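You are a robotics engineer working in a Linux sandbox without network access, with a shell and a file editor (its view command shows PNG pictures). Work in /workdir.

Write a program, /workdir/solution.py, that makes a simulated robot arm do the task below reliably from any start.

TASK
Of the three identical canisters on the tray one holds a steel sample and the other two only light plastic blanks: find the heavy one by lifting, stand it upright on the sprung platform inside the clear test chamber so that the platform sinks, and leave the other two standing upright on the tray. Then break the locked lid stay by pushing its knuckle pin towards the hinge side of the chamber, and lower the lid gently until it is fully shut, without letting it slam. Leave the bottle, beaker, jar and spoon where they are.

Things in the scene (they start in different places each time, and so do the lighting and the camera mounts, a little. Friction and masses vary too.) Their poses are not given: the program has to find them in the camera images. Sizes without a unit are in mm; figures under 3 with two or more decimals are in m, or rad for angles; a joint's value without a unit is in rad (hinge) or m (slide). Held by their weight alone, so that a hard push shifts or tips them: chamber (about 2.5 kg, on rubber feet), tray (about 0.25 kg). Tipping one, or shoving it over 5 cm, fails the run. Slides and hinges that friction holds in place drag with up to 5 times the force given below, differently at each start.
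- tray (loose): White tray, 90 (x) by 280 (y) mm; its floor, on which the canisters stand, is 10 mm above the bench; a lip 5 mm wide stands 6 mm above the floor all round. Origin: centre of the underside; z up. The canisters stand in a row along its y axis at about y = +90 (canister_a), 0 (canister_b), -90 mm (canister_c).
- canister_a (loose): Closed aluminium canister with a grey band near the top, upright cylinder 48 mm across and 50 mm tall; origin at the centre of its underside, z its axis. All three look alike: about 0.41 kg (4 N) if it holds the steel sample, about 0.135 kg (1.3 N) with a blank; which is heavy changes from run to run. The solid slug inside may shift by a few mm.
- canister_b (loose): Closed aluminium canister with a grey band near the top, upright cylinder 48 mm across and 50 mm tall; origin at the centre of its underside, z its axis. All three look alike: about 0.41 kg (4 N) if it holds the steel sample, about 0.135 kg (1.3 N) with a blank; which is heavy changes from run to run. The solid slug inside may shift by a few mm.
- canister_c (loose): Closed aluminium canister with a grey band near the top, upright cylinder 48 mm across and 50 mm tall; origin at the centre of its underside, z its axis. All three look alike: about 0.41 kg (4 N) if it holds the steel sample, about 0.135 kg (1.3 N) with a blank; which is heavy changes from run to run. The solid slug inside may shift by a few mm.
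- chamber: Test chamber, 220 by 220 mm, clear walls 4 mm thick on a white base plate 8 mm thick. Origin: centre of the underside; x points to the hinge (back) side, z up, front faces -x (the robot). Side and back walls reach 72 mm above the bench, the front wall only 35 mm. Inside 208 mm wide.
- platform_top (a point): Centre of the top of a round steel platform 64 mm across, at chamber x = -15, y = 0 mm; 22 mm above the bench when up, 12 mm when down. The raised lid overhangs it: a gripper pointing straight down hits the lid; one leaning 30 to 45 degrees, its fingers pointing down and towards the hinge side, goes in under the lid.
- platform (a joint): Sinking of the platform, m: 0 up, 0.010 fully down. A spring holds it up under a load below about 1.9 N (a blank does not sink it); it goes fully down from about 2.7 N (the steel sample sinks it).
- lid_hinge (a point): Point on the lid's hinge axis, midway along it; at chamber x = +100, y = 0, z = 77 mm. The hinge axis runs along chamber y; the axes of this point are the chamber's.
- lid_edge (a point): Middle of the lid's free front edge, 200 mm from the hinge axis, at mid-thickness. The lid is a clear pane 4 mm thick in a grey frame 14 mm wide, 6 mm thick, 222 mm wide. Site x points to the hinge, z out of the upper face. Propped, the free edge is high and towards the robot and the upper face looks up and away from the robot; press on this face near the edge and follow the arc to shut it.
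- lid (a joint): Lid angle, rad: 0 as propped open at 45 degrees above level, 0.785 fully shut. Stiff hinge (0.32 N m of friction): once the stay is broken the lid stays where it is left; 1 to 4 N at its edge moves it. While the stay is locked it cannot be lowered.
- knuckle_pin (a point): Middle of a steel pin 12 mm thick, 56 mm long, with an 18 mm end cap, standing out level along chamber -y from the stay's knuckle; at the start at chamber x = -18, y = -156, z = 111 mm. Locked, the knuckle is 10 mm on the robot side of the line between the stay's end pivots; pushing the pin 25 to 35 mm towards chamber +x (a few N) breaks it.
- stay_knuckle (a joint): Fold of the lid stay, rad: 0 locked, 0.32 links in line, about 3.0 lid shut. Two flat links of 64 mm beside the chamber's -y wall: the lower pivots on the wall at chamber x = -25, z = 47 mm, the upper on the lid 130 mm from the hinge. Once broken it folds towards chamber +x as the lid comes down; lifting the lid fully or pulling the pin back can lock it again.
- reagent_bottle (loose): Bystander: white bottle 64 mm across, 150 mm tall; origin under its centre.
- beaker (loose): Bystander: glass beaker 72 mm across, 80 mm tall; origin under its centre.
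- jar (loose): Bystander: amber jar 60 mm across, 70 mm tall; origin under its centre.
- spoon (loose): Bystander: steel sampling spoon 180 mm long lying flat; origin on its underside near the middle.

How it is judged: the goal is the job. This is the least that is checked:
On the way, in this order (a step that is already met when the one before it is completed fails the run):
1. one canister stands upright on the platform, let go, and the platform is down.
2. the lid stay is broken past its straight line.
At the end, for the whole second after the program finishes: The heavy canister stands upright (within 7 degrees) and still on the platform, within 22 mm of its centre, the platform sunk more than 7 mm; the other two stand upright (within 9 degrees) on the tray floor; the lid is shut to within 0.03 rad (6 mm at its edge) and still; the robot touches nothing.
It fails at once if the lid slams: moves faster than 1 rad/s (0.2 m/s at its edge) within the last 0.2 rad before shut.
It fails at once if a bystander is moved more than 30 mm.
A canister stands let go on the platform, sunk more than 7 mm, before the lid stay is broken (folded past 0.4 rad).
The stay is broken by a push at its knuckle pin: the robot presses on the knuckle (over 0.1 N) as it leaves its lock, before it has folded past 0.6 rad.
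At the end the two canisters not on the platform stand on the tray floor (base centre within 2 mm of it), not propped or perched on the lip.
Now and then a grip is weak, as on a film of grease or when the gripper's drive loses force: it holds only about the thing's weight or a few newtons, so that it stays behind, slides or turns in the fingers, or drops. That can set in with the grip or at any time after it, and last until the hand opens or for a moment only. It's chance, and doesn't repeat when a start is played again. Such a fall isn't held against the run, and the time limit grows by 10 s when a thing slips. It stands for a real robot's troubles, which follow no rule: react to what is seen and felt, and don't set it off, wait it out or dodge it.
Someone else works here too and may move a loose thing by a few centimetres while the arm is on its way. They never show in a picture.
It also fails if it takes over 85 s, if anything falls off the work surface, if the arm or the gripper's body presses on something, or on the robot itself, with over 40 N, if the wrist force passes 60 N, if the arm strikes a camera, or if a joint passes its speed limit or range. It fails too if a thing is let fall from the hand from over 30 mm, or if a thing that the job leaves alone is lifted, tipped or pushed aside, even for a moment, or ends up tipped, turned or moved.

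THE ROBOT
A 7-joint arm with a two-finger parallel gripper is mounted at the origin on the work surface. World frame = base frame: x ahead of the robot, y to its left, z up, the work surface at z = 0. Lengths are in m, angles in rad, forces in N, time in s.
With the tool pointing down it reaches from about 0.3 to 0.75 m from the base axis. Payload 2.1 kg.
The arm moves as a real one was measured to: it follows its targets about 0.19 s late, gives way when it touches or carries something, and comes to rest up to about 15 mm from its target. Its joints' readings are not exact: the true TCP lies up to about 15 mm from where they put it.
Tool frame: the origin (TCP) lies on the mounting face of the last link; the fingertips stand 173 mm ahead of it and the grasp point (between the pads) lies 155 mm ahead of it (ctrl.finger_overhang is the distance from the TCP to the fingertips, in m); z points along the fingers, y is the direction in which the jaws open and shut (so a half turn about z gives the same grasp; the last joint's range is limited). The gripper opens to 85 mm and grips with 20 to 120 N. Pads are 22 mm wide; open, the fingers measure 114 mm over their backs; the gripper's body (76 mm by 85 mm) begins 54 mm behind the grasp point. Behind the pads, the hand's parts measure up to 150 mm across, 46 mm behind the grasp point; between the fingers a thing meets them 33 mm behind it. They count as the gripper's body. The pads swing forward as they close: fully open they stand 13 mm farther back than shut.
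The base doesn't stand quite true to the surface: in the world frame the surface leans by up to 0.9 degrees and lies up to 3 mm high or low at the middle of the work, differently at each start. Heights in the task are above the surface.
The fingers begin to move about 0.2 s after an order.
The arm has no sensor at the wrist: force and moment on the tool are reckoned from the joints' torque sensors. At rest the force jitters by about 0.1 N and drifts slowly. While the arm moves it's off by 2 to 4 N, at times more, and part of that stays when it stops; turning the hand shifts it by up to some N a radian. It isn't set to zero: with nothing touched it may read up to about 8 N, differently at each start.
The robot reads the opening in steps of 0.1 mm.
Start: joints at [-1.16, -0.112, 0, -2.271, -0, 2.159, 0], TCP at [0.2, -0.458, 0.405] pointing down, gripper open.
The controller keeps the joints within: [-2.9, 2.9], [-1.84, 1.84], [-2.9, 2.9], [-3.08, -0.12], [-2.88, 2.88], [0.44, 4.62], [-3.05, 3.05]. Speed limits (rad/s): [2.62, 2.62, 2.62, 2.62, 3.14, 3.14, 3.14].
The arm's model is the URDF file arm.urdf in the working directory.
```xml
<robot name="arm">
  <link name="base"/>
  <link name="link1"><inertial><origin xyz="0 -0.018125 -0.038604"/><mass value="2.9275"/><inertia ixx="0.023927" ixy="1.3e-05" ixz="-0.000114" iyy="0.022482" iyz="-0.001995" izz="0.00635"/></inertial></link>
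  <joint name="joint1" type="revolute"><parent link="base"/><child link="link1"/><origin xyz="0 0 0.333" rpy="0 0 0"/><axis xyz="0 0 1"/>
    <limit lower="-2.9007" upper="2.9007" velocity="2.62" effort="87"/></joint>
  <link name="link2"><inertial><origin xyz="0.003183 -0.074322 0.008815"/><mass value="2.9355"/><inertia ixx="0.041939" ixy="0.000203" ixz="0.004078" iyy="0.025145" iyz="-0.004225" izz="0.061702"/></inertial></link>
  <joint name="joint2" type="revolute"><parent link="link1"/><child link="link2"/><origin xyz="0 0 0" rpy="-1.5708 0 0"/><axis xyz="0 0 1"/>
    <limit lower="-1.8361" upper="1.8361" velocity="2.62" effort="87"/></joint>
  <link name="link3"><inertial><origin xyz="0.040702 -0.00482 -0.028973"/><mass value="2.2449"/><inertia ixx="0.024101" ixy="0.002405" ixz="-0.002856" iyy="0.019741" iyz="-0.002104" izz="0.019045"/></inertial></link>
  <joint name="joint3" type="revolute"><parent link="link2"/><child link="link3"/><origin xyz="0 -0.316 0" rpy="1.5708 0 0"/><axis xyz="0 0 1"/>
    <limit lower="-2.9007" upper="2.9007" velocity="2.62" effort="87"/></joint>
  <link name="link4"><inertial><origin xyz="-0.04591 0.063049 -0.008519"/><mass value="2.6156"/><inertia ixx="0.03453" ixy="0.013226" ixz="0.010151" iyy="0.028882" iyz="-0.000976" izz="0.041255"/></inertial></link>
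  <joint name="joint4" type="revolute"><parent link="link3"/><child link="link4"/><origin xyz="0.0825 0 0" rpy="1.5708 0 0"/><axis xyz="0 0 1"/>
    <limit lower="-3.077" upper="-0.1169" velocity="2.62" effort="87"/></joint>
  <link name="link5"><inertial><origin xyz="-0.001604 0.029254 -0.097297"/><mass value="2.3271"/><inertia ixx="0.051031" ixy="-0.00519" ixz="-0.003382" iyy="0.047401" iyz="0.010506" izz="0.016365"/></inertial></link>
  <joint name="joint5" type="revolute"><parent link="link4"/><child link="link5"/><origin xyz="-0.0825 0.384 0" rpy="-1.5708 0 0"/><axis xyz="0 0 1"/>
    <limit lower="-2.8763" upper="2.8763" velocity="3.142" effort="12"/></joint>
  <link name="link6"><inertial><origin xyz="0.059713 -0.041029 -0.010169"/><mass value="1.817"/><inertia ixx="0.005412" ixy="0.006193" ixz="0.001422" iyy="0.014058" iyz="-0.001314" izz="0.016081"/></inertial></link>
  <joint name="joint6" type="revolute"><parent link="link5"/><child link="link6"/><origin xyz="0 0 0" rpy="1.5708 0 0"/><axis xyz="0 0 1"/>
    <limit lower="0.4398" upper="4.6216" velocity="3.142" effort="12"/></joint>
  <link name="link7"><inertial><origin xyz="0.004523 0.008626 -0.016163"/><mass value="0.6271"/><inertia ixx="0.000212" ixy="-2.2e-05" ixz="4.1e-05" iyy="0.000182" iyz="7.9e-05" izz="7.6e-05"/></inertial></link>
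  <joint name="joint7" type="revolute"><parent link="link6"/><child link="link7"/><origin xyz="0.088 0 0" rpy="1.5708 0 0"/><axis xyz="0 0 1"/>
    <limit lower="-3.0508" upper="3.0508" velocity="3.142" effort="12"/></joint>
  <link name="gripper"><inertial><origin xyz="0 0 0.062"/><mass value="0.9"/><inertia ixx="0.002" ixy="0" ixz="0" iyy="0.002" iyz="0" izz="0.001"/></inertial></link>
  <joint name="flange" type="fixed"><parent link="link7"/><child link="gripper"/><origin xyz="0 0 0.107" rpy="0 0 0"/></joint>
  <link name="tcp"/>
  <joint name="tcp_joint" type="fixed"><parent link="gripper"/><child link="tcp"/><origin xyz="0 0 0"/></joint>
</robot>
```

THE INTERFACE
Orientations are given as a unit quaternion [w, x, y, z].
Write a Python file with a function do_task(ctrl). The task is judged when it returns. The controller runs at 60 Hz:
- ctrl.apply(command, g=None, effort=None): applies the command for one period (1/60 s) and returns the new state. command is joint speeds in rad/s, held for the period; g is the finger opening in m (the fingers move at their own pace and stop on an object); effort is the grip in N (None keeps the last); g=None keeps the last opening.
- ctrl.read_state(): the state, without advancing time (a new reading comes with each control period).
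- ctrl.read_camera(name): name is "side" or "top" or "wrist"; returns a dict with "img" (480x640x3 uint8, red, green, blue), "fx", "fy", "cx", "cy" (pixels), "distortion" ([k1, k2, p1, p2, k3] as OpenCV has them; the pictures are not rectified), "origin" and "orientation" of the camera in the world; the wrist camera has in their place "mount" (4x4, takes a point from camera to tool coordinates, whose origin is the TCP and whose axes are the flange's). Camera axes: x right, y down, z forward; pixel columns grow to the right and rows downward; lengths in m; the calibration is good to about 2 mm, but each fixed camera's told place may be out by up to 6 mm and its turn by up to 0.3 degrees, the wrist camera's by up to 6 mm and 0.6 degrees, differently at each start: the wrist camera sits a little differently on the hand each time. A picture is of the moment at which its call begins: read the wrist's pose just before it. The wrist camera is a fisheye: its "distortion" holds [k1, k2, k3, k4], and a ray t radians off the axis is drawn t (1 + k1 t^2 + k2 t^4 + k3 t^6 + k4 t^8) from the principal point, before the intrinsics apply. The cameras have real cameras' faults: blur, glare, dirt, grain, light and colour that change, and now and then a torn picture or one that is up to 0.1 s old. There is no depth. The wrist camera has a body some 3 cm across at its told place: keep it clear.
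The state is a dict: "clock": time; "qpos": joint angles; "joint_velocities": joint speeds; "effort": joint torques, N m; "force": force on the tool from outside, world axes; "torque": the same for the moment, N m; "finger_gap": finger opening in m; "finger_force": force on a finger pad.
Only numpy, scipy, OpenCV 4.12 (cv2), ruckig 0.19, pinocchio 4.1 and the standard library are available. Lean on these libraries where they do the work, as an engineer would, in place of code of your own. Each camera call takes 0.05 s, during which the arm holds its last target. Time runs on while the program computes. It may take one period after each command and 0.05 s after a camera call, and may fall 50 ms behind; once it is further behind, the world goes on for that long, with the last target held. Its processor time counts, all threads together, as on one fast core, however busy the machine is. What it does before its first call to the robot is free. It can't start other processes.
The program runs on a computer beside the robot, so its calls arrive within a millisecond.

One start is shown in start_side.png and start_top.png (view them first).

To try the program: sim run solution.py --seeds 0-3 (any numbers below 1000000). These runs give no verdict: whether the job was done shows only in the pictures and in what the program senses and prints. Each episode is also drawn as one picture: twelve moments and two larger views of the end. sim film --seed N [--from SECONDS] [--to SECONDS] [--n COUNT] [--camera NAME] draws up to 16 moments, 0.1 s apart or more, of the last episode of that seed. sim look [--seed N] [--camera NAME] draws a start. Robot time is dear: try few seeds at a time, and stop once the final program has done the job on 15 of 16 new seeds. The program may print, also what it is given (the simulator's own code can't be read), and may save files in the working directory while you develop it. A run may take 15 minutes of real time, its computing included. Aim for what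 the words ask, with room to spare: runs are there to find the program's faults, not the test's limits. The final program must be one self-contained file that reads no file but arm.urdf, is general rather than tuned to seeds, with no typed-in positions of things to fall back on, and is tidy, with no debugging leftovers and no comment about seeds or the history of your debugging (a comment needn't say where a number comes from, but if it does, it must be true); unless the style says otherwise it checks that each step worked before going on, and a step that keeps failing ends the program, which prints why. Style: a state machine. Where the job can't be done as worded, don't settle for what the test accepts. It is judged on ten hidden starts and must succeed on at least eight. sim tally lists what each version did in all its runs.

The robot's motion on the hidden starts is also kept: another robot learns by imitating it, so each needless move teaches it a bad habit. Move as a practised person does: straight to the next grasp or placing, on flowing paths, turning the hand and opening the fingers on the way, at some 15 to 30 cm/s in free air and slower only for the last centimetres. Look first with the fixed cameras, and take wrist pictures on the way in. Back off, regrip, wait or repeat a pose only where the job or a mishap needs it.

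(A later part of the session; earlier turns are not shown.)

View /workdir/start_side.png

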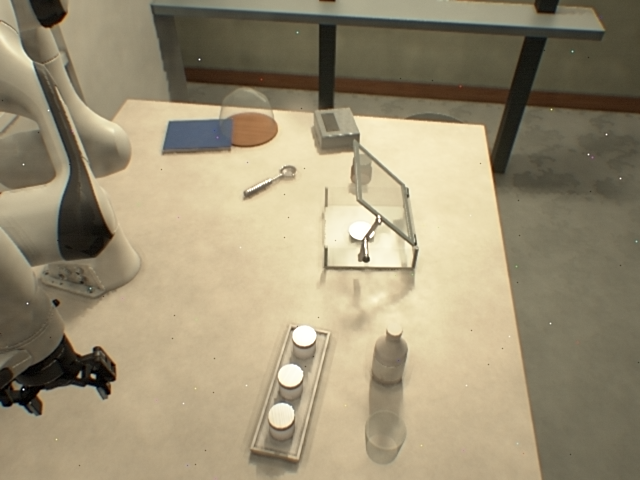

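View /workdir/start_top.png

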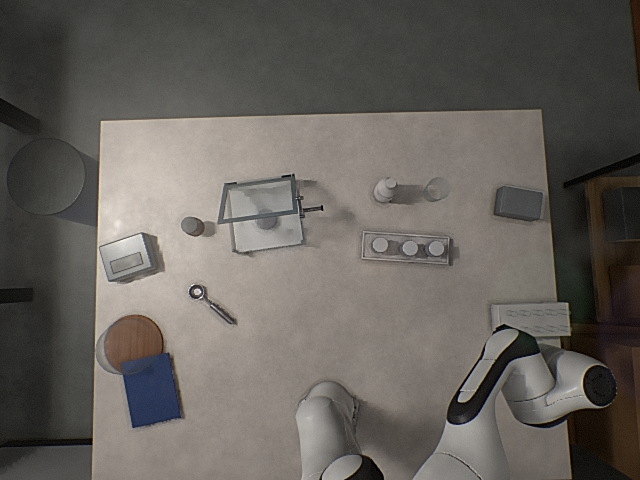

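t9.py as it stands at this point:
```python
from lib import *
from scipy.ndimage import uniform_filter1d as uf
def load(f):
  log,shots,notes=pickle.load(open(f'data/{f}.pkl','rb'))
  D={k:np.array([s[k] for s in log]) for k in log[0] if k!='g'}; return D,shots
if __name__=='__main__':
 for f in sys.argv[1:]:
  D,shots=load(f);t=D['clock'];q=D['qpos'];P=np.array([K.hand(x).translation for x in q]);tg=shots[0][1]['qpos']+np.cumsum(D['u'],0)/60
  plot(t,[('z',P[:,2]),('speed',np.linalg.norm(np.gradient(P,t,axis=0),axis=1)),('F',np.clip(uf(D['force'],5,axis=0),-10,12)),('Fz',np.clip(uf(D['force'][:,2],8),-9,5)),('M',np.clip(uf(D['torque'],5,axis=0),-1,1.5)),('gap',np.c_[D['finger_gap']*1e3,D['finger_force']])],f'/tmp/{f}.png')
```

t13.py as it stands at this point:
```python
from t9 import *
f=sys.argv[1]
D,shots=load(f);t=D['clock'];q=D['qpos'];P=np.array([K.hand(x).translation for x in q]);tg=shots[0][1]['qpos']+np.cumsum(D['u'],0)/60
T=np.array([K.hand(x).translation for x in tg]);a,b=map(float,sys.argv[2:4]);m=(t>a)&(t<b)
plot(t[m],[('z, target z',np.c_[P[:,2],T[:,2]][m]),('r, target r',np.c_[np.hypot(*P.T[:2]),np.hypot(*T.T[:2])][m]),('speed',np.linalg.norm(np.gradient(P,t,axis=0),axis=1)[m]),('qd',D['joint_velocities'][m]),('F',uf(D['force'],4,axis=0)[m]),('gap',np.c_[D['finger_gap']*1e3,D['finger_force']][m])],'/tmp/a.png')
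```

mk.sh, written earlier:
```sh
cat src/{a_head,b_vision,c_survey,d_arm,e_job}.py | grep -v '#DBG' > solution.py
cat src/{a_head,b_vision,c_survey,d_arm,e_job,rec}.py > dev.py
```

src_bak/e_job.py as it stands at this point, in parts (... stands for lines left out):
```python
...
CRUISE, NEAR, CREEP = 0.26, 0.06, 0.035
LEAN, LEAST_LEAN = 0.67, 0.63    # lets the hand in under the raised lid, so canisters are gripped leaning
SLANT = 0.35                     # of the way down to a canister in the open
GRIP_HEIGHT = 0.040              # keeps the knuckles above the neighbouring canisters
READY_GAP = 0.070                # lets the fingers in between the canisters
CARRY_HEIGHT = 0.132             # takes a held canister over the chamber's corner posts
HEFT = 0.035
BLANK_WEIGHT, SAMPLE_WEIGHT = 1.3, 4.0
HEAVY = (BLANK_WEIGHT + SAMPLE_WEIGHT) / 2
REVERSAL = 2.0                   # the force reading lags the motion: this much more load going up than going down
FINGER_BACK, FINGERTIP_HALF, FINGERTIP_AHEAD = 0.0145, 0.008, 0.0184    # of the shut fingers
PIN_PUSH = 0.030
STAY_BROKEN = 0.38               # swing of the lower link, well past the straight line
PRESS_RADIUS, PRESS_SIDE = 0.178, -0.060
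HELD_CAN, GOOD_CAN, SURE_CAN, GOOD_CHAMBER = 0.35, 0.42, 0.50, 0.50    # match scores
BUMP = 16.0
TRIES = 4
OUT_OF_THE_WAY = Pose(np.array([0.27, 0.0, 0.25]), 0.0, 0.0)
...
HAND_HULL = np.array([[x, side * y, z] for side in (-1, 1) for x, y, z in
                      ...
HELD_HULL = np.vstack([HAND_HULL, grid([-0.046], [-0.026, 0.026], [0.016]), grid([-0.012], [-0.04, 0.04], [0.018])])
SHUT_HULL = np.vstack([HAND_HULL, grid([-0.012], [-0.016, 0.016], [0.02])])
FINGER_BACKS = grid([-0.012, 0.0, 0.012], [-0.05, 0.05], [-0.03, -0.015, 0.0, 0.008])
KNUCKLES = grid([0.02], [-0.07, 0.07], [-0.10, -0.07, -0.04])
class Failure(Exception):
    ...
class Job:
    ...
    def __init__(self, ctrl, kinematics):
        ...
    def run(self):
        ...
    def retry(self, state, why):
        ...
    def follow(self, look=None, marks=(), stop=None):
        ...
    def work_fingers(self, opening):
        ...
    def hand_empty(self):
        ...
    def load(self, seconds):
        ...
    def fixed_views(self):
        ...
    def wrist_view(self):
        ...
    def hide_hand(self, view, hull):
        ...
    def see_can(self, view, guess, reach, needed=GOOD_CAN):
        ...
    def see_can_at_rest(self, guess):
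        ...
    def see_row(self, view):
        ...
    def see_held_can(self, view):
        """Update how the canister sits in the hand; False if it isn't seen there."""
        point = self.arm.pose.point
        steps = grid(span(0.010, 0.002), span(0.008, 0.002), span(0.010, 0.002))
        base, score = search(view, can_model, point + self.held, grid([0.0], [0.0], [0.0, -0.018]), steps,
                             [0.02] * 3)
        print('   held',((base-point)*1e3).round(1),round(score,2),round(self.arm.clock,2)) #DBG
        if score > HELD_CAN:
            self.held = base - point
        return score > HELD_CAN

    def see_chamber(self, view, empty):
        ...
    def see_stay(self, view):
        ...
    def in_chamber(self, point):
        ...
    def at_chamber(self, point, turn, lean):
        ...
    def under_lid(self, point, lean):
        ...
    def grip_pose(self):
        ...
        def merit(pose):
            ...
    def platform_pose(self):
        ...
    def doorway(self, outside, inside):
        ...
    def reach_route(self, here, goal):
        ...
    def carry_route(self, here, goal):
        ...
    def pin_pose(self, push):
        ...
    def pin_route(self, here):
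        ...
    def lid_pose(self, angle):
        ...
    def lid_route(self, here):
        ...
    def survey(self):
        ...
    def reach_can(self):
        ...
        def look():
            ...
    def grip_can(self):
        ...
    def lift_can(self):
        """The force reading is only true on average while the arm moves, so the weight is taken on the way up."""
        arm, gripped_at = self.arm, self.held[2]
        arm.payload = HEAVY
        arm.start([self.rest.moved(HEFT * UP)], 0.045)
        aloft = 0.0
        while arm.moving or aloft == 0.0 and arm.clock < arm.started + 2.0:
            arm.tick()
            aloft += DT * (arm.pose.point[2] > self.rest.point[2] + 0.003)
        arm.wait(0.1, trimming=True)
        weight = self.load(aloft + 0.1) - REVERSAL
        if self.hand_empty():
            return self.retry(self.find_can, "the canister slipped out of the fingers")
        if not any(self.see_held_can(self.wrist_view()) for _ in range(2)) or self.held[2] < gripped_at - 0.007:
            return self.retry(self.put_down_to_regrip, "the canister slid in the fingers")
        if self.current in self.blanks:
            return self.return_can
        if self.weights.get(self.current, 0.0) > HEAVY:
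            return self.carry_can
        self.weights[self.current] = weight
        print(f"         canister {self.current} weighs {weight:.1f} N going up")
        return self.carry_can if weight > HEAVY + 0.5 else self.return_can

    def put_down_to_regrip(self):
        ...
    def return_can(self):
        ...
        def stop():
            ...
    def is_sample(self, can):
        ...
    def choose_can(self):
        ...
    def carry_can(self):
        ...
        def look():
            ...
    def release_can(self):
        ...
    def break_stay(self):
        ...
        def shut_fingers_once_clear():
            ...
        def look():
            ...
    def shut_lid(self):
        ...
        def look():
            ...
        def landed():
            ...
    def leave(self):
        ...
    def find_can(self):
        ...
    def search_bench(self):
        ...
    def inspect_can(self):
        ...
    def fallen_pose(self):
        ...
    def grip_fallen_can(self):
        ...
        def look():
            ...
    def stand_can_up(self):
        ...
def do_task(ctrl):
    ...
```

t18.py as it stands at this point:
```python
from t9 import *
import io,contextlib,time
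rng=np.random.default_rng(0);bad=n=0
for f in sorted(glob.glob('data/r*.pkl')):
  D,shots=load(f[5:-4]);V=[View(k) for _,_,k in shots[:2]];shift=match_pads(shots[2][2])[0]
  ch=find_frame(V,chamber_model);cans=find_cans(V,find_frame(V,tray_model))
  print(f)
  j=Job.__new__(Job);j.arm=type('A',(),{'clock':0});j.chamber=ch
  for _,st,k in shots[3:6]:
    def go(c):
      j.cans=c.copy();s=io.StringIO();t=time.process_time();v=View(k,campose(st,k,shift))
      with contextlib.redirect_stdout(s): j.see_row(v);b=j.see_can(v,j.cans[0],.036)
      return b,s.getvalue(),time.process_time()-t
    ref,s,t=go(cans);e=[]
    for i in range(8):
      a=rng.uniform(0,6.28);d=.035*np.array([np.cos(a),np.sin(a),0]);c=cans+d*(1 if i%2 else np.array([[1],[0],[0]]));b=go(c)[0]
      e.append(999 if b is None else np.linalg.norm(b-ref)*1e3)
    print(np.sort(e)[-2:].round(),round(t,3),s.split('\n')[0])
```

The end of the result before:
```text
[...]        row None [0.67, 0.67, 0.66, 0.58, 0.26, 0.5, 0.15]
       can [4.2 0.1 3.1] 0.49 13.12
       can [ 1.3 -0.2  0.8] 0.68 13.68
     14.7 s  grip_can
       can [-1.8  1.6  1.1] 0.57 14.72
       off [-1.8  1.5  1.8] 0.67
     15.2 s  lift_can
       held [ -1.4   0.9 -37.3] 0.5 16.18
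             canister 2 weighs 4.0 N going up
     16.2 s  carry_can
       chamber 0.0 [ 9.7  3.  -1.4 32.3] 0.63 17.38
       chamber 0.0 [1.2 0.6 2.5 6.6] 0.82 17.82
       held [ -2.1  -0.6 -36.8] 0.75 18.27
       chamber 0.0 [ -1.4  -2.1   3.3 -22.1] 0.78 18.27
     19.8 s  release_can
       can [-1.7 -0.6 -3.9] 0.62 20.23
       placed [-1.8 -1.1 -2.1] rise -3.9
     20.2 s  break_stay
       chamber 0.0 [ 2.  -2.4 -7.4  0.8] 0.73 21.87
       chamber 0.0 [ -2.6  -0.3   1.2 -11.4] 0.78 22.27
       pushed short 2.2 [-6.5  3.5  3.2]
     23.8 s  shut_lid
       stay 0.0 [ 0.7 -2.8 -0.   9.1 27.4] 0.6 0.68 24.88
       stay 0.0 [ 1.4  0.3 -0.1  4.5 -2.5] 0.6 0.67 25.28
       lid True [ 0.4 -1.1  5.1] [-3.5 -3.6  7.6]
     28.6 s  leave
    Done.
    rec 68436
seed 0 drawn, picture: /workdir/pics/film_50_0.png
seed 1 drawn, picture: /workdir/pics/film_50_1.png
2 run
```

```bash
cd /workdir && cat > t21.py <<'E'
from t9 import *
D,shots=load('r94004');ims=[]
for _,st,k in shots:
  if any(abs(st['clock']-t)<.08 for t in (4.06,5.56,10.89,13.12)) and 'mount' in k: ims.append(cv2.resize(k['img'][100:400,170:470,::-1],None,fx=1.6,fy=1.6));print(st['clock'])
cv2.imwrite('/tmp/a.png',np.hstack(ims))
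E
python3 t21.py; grep -h ' held ' *.txt | awk '{print $(NF-1)}' | sort -n | uniq -c | tr '\n' ' '
```

View /tmp/a.png

View /workdir/pics/film_50_0.png

```text
4.1083
5.6083
10.9417
13.1917
      1 0.37       2 0.43       2 0.45       6 0.48       1 0.5       3 0.51       2 0.52       3 0.53       2 0.54       2 0.55       2 0.56       1 0.57       2 0.58       1 0.59       1 0.6       1 0.61       1 0.62       1 0.63       1 0.73       1 0.75
```

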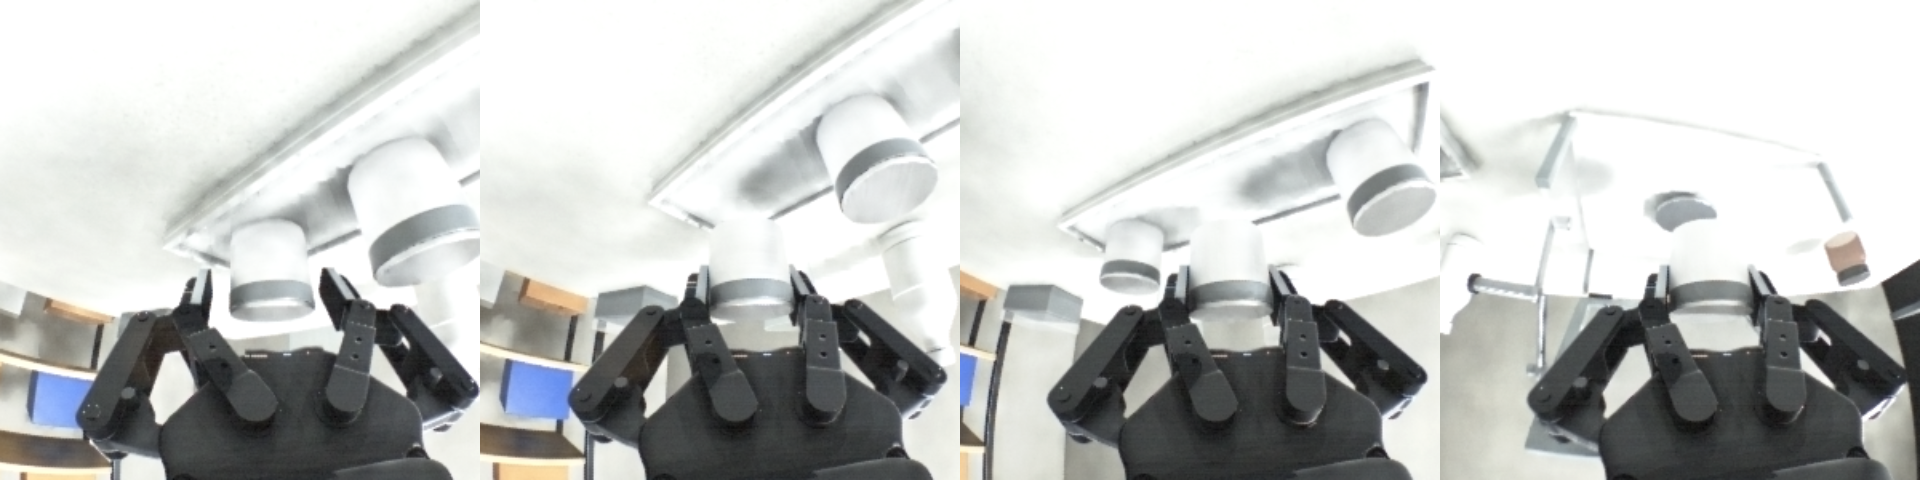

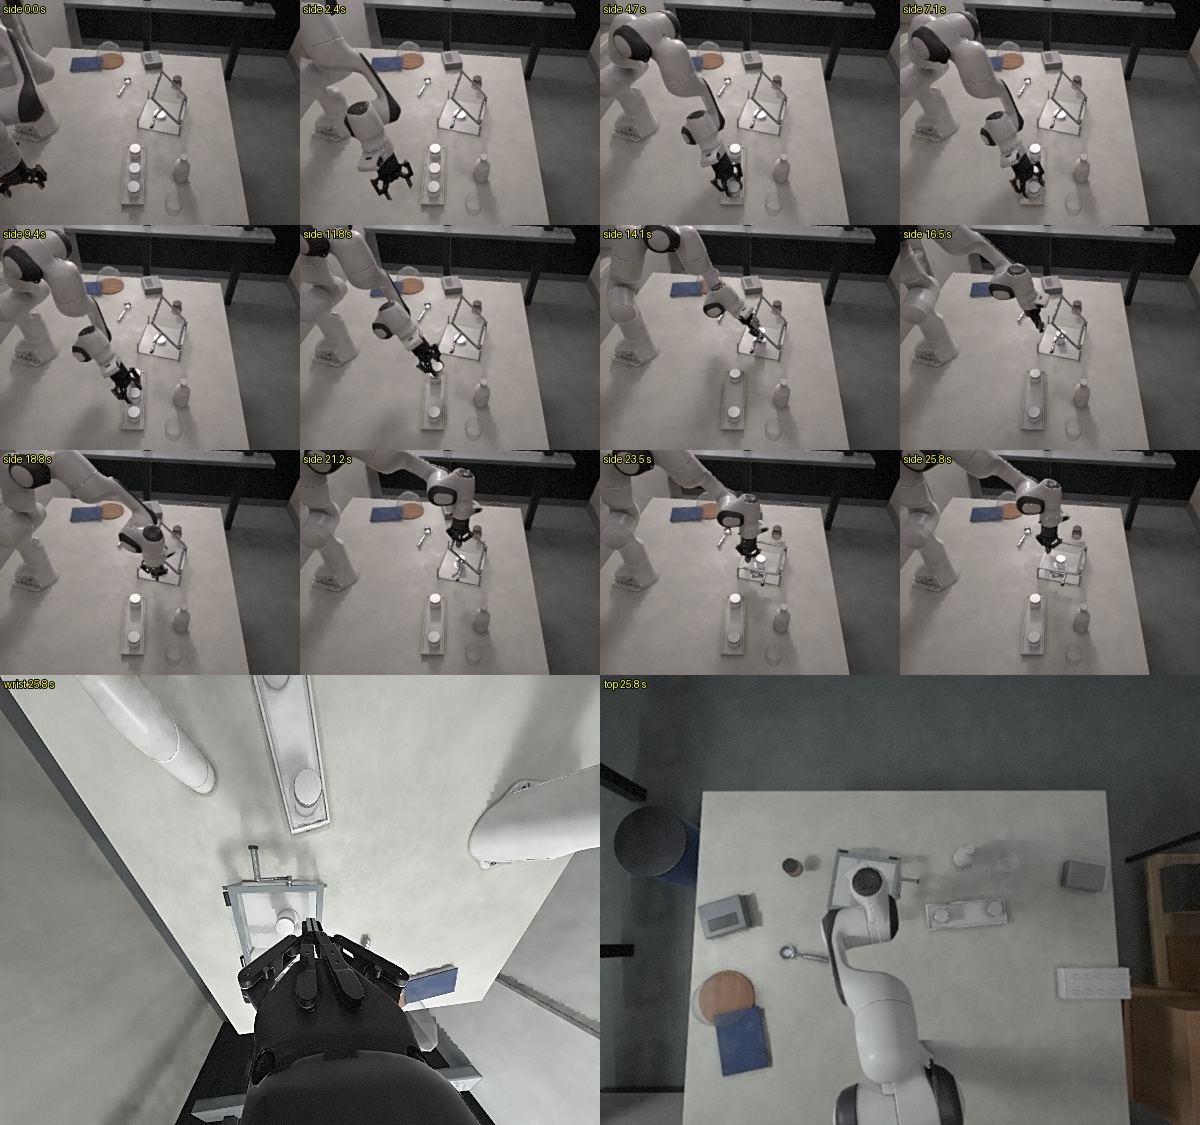

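```bash
cd /workdir && python3 - <<'E'
def sub(f,a,b):
    s=open(f).read();assert a in s,(f,a);open(f,'w').write(s.replace(a,b,1))
sub('src/e_job.py','''        """Update how the canister sits in the hand; False if it isn't seen there."""
        point = self.arm.pose.point
        steps = grid(span(0.010, 0.002), span(0.008, 0.002), span(0.010, 0.002))
        base, score = search(view, can_model, point + self.held, grid([0.0], [0.0], [0.0, -0.018]), steps,
                             [0.02] * 3)
''','''        """Update how low the canister hangs in the hand."""
        point = self.arm.pose.point
        steps = grid(span(0.004, 0.002), span(0.004, 0.002), span(0.010, 0.002))
        base, score = search(view, can_model, point + self.held, grid([0.0], [0.0], [0.0, -0.018]), steps,
                             [0.002, 0.002, 0.02])
''')
sub('src/e_job.py','''            self.held = base - point
        return score > HELD_CAN
''','''            self.held[2] = base[2] - point[2]
''')
sub('src/e_job.py','''        if not any(self.see_held_can(self.wrist_view()) for _ in range(2)) or self.held[2] < gripped_at - 0.007:
''','''        self.see_held_can(self.wrist_view())
        if self.held[2] < gripped_at - 0.007:
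''')
E
bash mk.sh; cat > t22.py <<'E'
from t9 import *
import io,contextlib
for f in sorted(glob.glob('data/r*.pkl')):
  D,shots=load(f[5:-4]);shift=match_pads(shots[2][2])[0];out=[]
  for _,st,k in shots[3:]:
    if abs(st['finger_gap']-.048)<.004 and 'mount' in k:
      j=Job.__new__(Job);j.arm=type('A',(),{'clock':0,'pose':K.pose(st['qpos'])});r=[]
      for z in (-.038,-.026):
        j.held=np.array([0,0,z]);s=io.StringIO()
        with contextlib.redirect_stdout(s): j.see_held_can(View(k,campose(st,k,shift)))
        r.append(round(j.held[2]*1e3))
      out.append(f"{r[0]}/{r[1]}({s.getvalue().split()[-2]})")
  print(f[5:-4],*out[:9])
E
python3 t22.py; python3 t13.py r68436 0 31
```

View /tmp/a.png

```text
r18052 -37/-37(0.53) -38/-38(0.53) -33/-33(0.47) -33/-33(0.58) -33/-33(0.63) -33/-33(0.62)
r28006 -38/-38(0.61) -38/-38(0.61) -39/-39(0.46) -37/-37(0.63) -37/-37(0.65) -38/-38(0.51) -37/-37(0.58)
r31558 -38/-38(0.55) -35/-35(0.46) -35/-35(0.53) -35/-35(0.59) -35/-35(0.59) -36/-36(0.57)
r47156 -38/-38(0.51) -38/-38(0.58) -35/-35(0.45) -39/-39(0.48) -35/-35(0.59) -35/-35(0.59)
r50886 -42/-38(0.52) -37/-37(0.58) -36/-36(0.72) -36/-36(0.6) -37/-37(0.51)
r66065 -38/-38(0.56) -35/-35(0.56) -35/-35(0.52) -35/-35(0.65) -34/-34(0.61) -35/-35(0.67)
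r68436 -37/-37(0.58) -38/-38(0.48) -38/-38(0.5) -37/-37(0.75) -37/-37(0.69) -37/-37(0.75)
r73045 -40/-40(0.5) -38/-38(0.53) -37/-37(0.49) -39/-39(0.52) -38/-37(0.51) -38/-38(0.69)
r7495 -37/-37(0.58) -37/-37(0.58) -38/-38(0.63) -37/-37(0.56) -38/-26(0.33) -38/-26(0.34) -38/-37(0.46)
r84917 -39/-39(0.56) -38/-35(0.55) -37/-37(0.6) -37/-37(0.65) -38/-38(0.46) -41/-41(0.45) -42/-42(0.42)
r87616 -38/-38(0.57) -38/-38(0.55) -37/-37(0.67) -42/-42(0.5) -38/-38(0.53)
r8972 -39/-39(0.56) -38/-38(0.61) -45/-45(0.41) -37/-37(0.41) -37/-37(0.53) -38/-38(0.54)
r94004 -39/-18(0.44) -38/-18(0.45) -38/-38(0.44) -42/-42(0.43) -42/-17(0.47) -39/-17(0.49)
```

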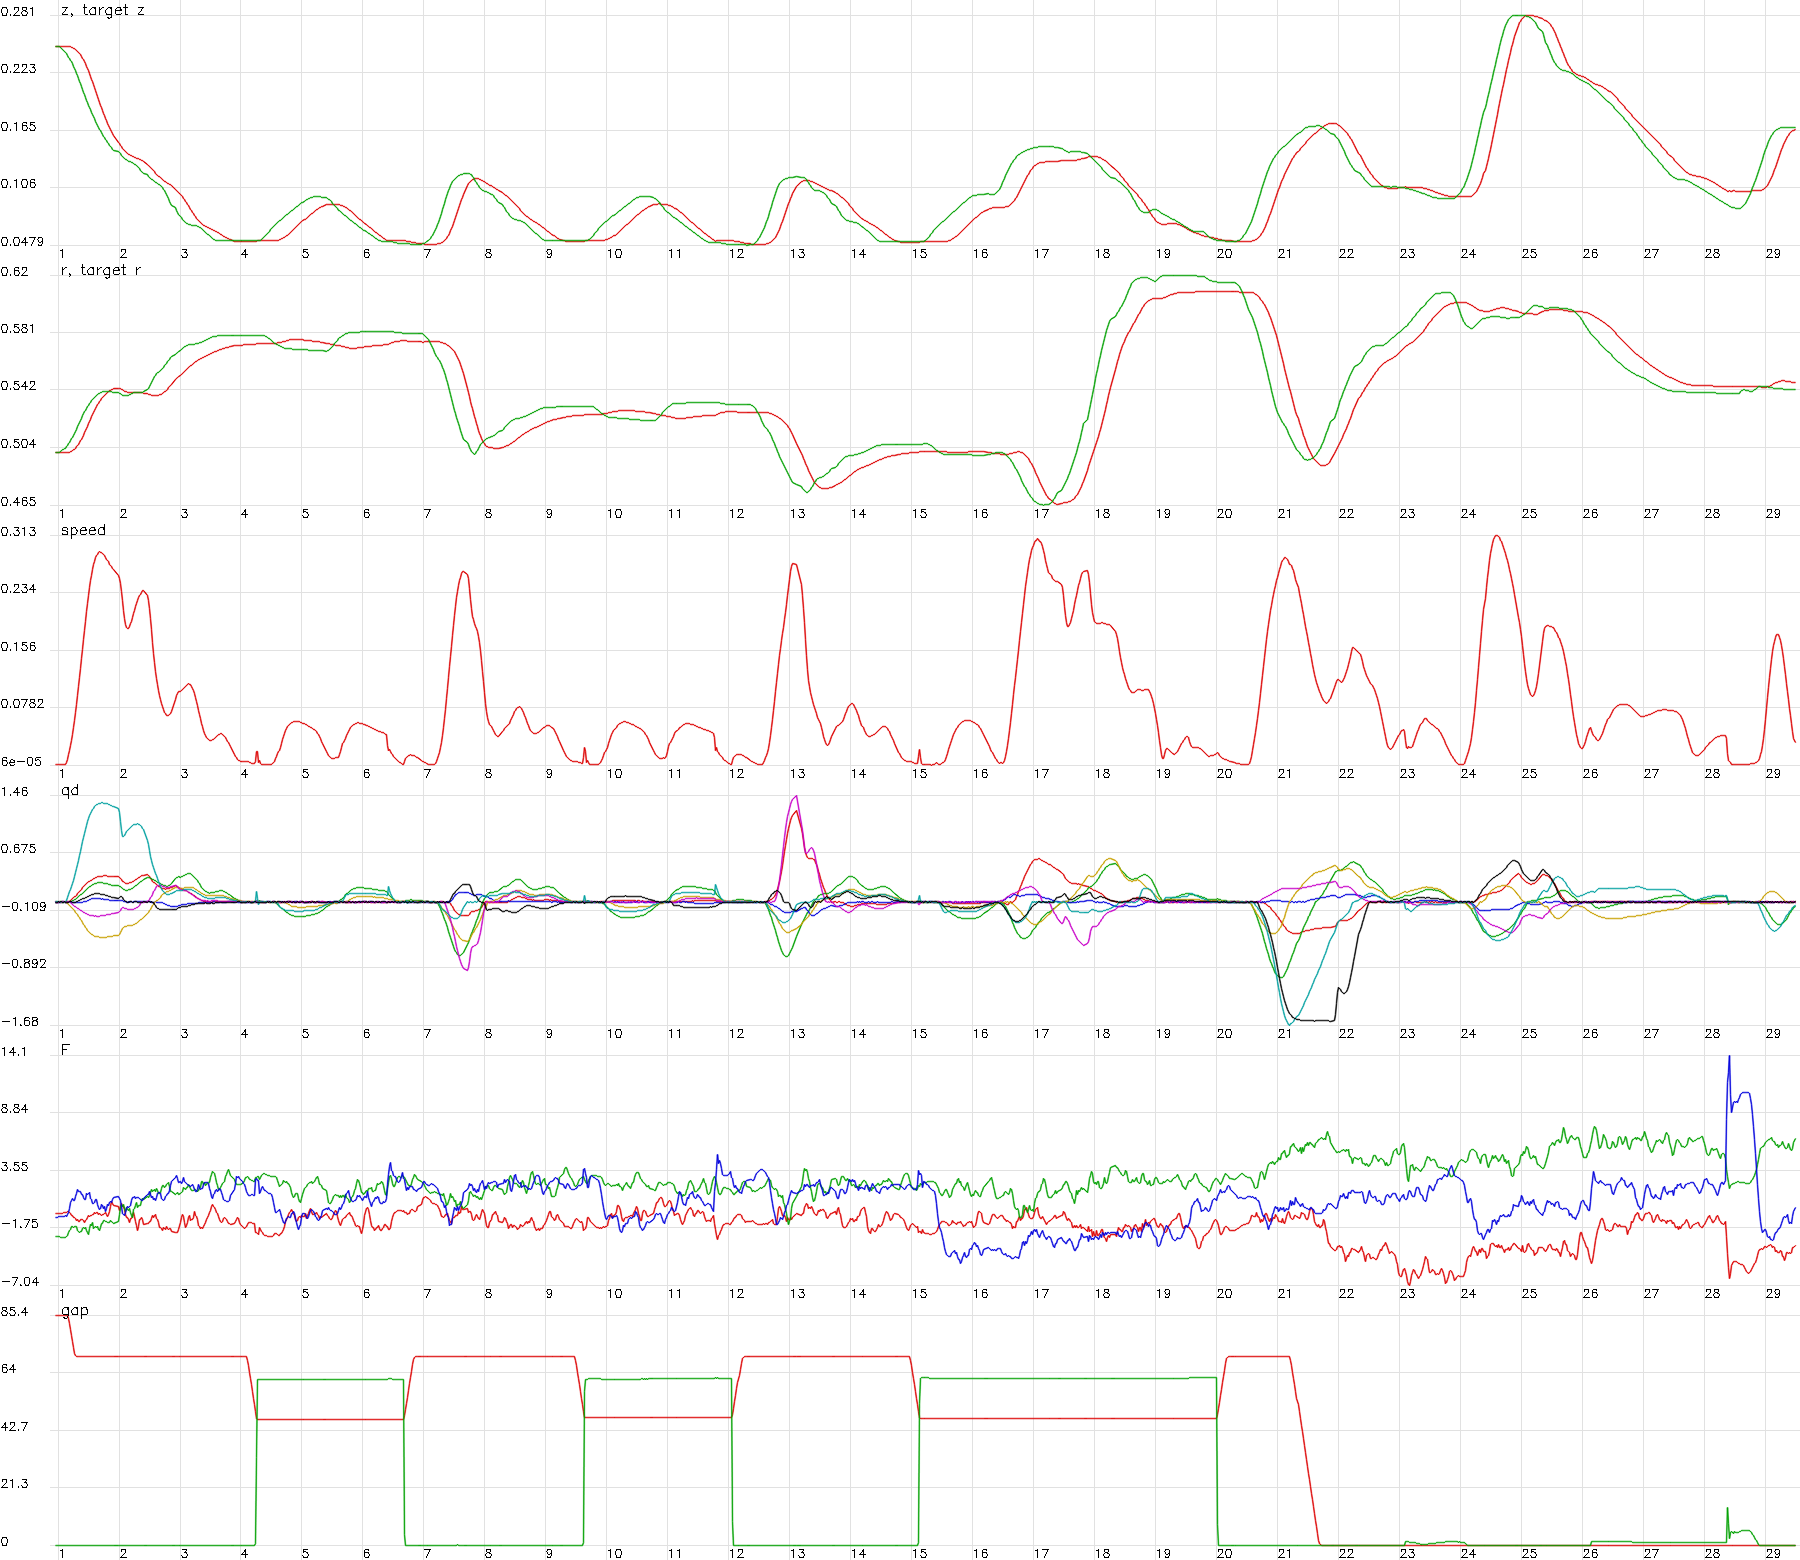

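```bash
cd /workdir && python3 - <<'E'
def sub(f,a,b):
    s=open(f).read();assert a in s,(f,a);open(f,'w').write(s.replace(a,b,1))
sub('src/e_job.py','grid(span(0.004, 0.002), span(0.004, 0.002), span(0.010, 0.002))','grid(span(0.006, 0.002), span(0.006, 0.002), span(0.010, 0.002))')
sub('src/e_job.py','[0.002, 0.002, 0.02])','[0.004, 0.004, 0.02])')
E
bash mk.sh; python3 t22.py; python3 - <<'E'
import ast,re
s=open('/workdir/solution.py').read();t=ast.parse(s)
names=set()
for n in ast.walk(t):
    if isinstance(n,(ast.FunctionDef,ast.ClassDef)): names.add(n.name)
    if isinstance(n,ast.Name) and isinstance(n.ctx,ast.Store): names.add(n.id)
    if isinstance(n,ast.Attribute) and isinstance(n.ctx,ast.Store): names.add(n.attr)
    if isinstance(n,ast.alias): names.add(n.asname or n.name)
print([n for n in names if len(re.findall(r'\b'+n+r'\b',s))<2]);print(re.findall(r'.*(?:seed|DBG|debug).*',s), len(s.split('\n')))
E
```

```text
r18052 -37/-37(0.53) -38/-38(0.53) -33/-33(0.46) -33/-33(0.57) -33/-33(0.63) -33/-33(0.61)
r28006 -38/-38(0.6) -38/-38(0.61) -39/-39(0.46) -37/-37(0.63) -37/-37(0.65) -38/-38(0.51) -37/-37(0.58)
r31558 -38/-38(0.55) -35/-35(0.48) -35/-35(0.52) -35/-35(0.59) -35/-35(0.58) -35/-35(0.57)
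r47156 -37/-37(0.5) -37/-37(0.54) -35/-35(0.44) -38/-38(0.48) -35/-35(0.58) -35/-35(0.59)
r50886 -42/-38(0.52) -37/-37(0.58) -36/-36(0.72) -36/-36(0.6) -37/-37(0.51)
r66065 -38/-38(0.56) -35/-35(0.55) -35/-35(0.52) -35/-35(0.64) -34/-34(0.6) -35/-35(0.66)
r68436 -37/-37(0.57) -38/-38(0.48) -37/-37(0.5) -37/-37(0.75) -37/-37(0.68) -37/-37(0.75)
r73045 -40/-40(0.5) -38/-38(0.53) -37/-37(0.5) -40/-40(0.51) -38/-38(0.51) -38/-38(0.69)
r7495 -37/-37(0.57) -37/-37(0.58) -37/-37(0.63) -37/-37(0.55) -38/-26(0.33) -49/-26(0.34) -37/-37(0.46)
r84917 -39/-39(0.56) -38/-35(0.55) -37/-37(0.6) -37/-37(0.64) -36/-36(0.48) -42/-42(0.45) -42/-42(0.43)
r87616 -38/-38(0.56) -38/-38(0.55) -37/-37(0.67) -42/-42(0.5) -38/-38(0.53)
r8972 -38/-38(0.54) -38/-38(0.61) -45/-45(0.4) -37/-37(0.38) -36/-36(0.52) -37/-37(0.53)
r94004 -38/-18(0.43) -38/-18(0.44) -38/-38(0.44) -42/-42(0.42) -43/-17(0.47) -43/-17(0.48)
['control_interface', 'current_position', 'max_jerk', 'do_task', 'max_acceleration']
[] 1286
```

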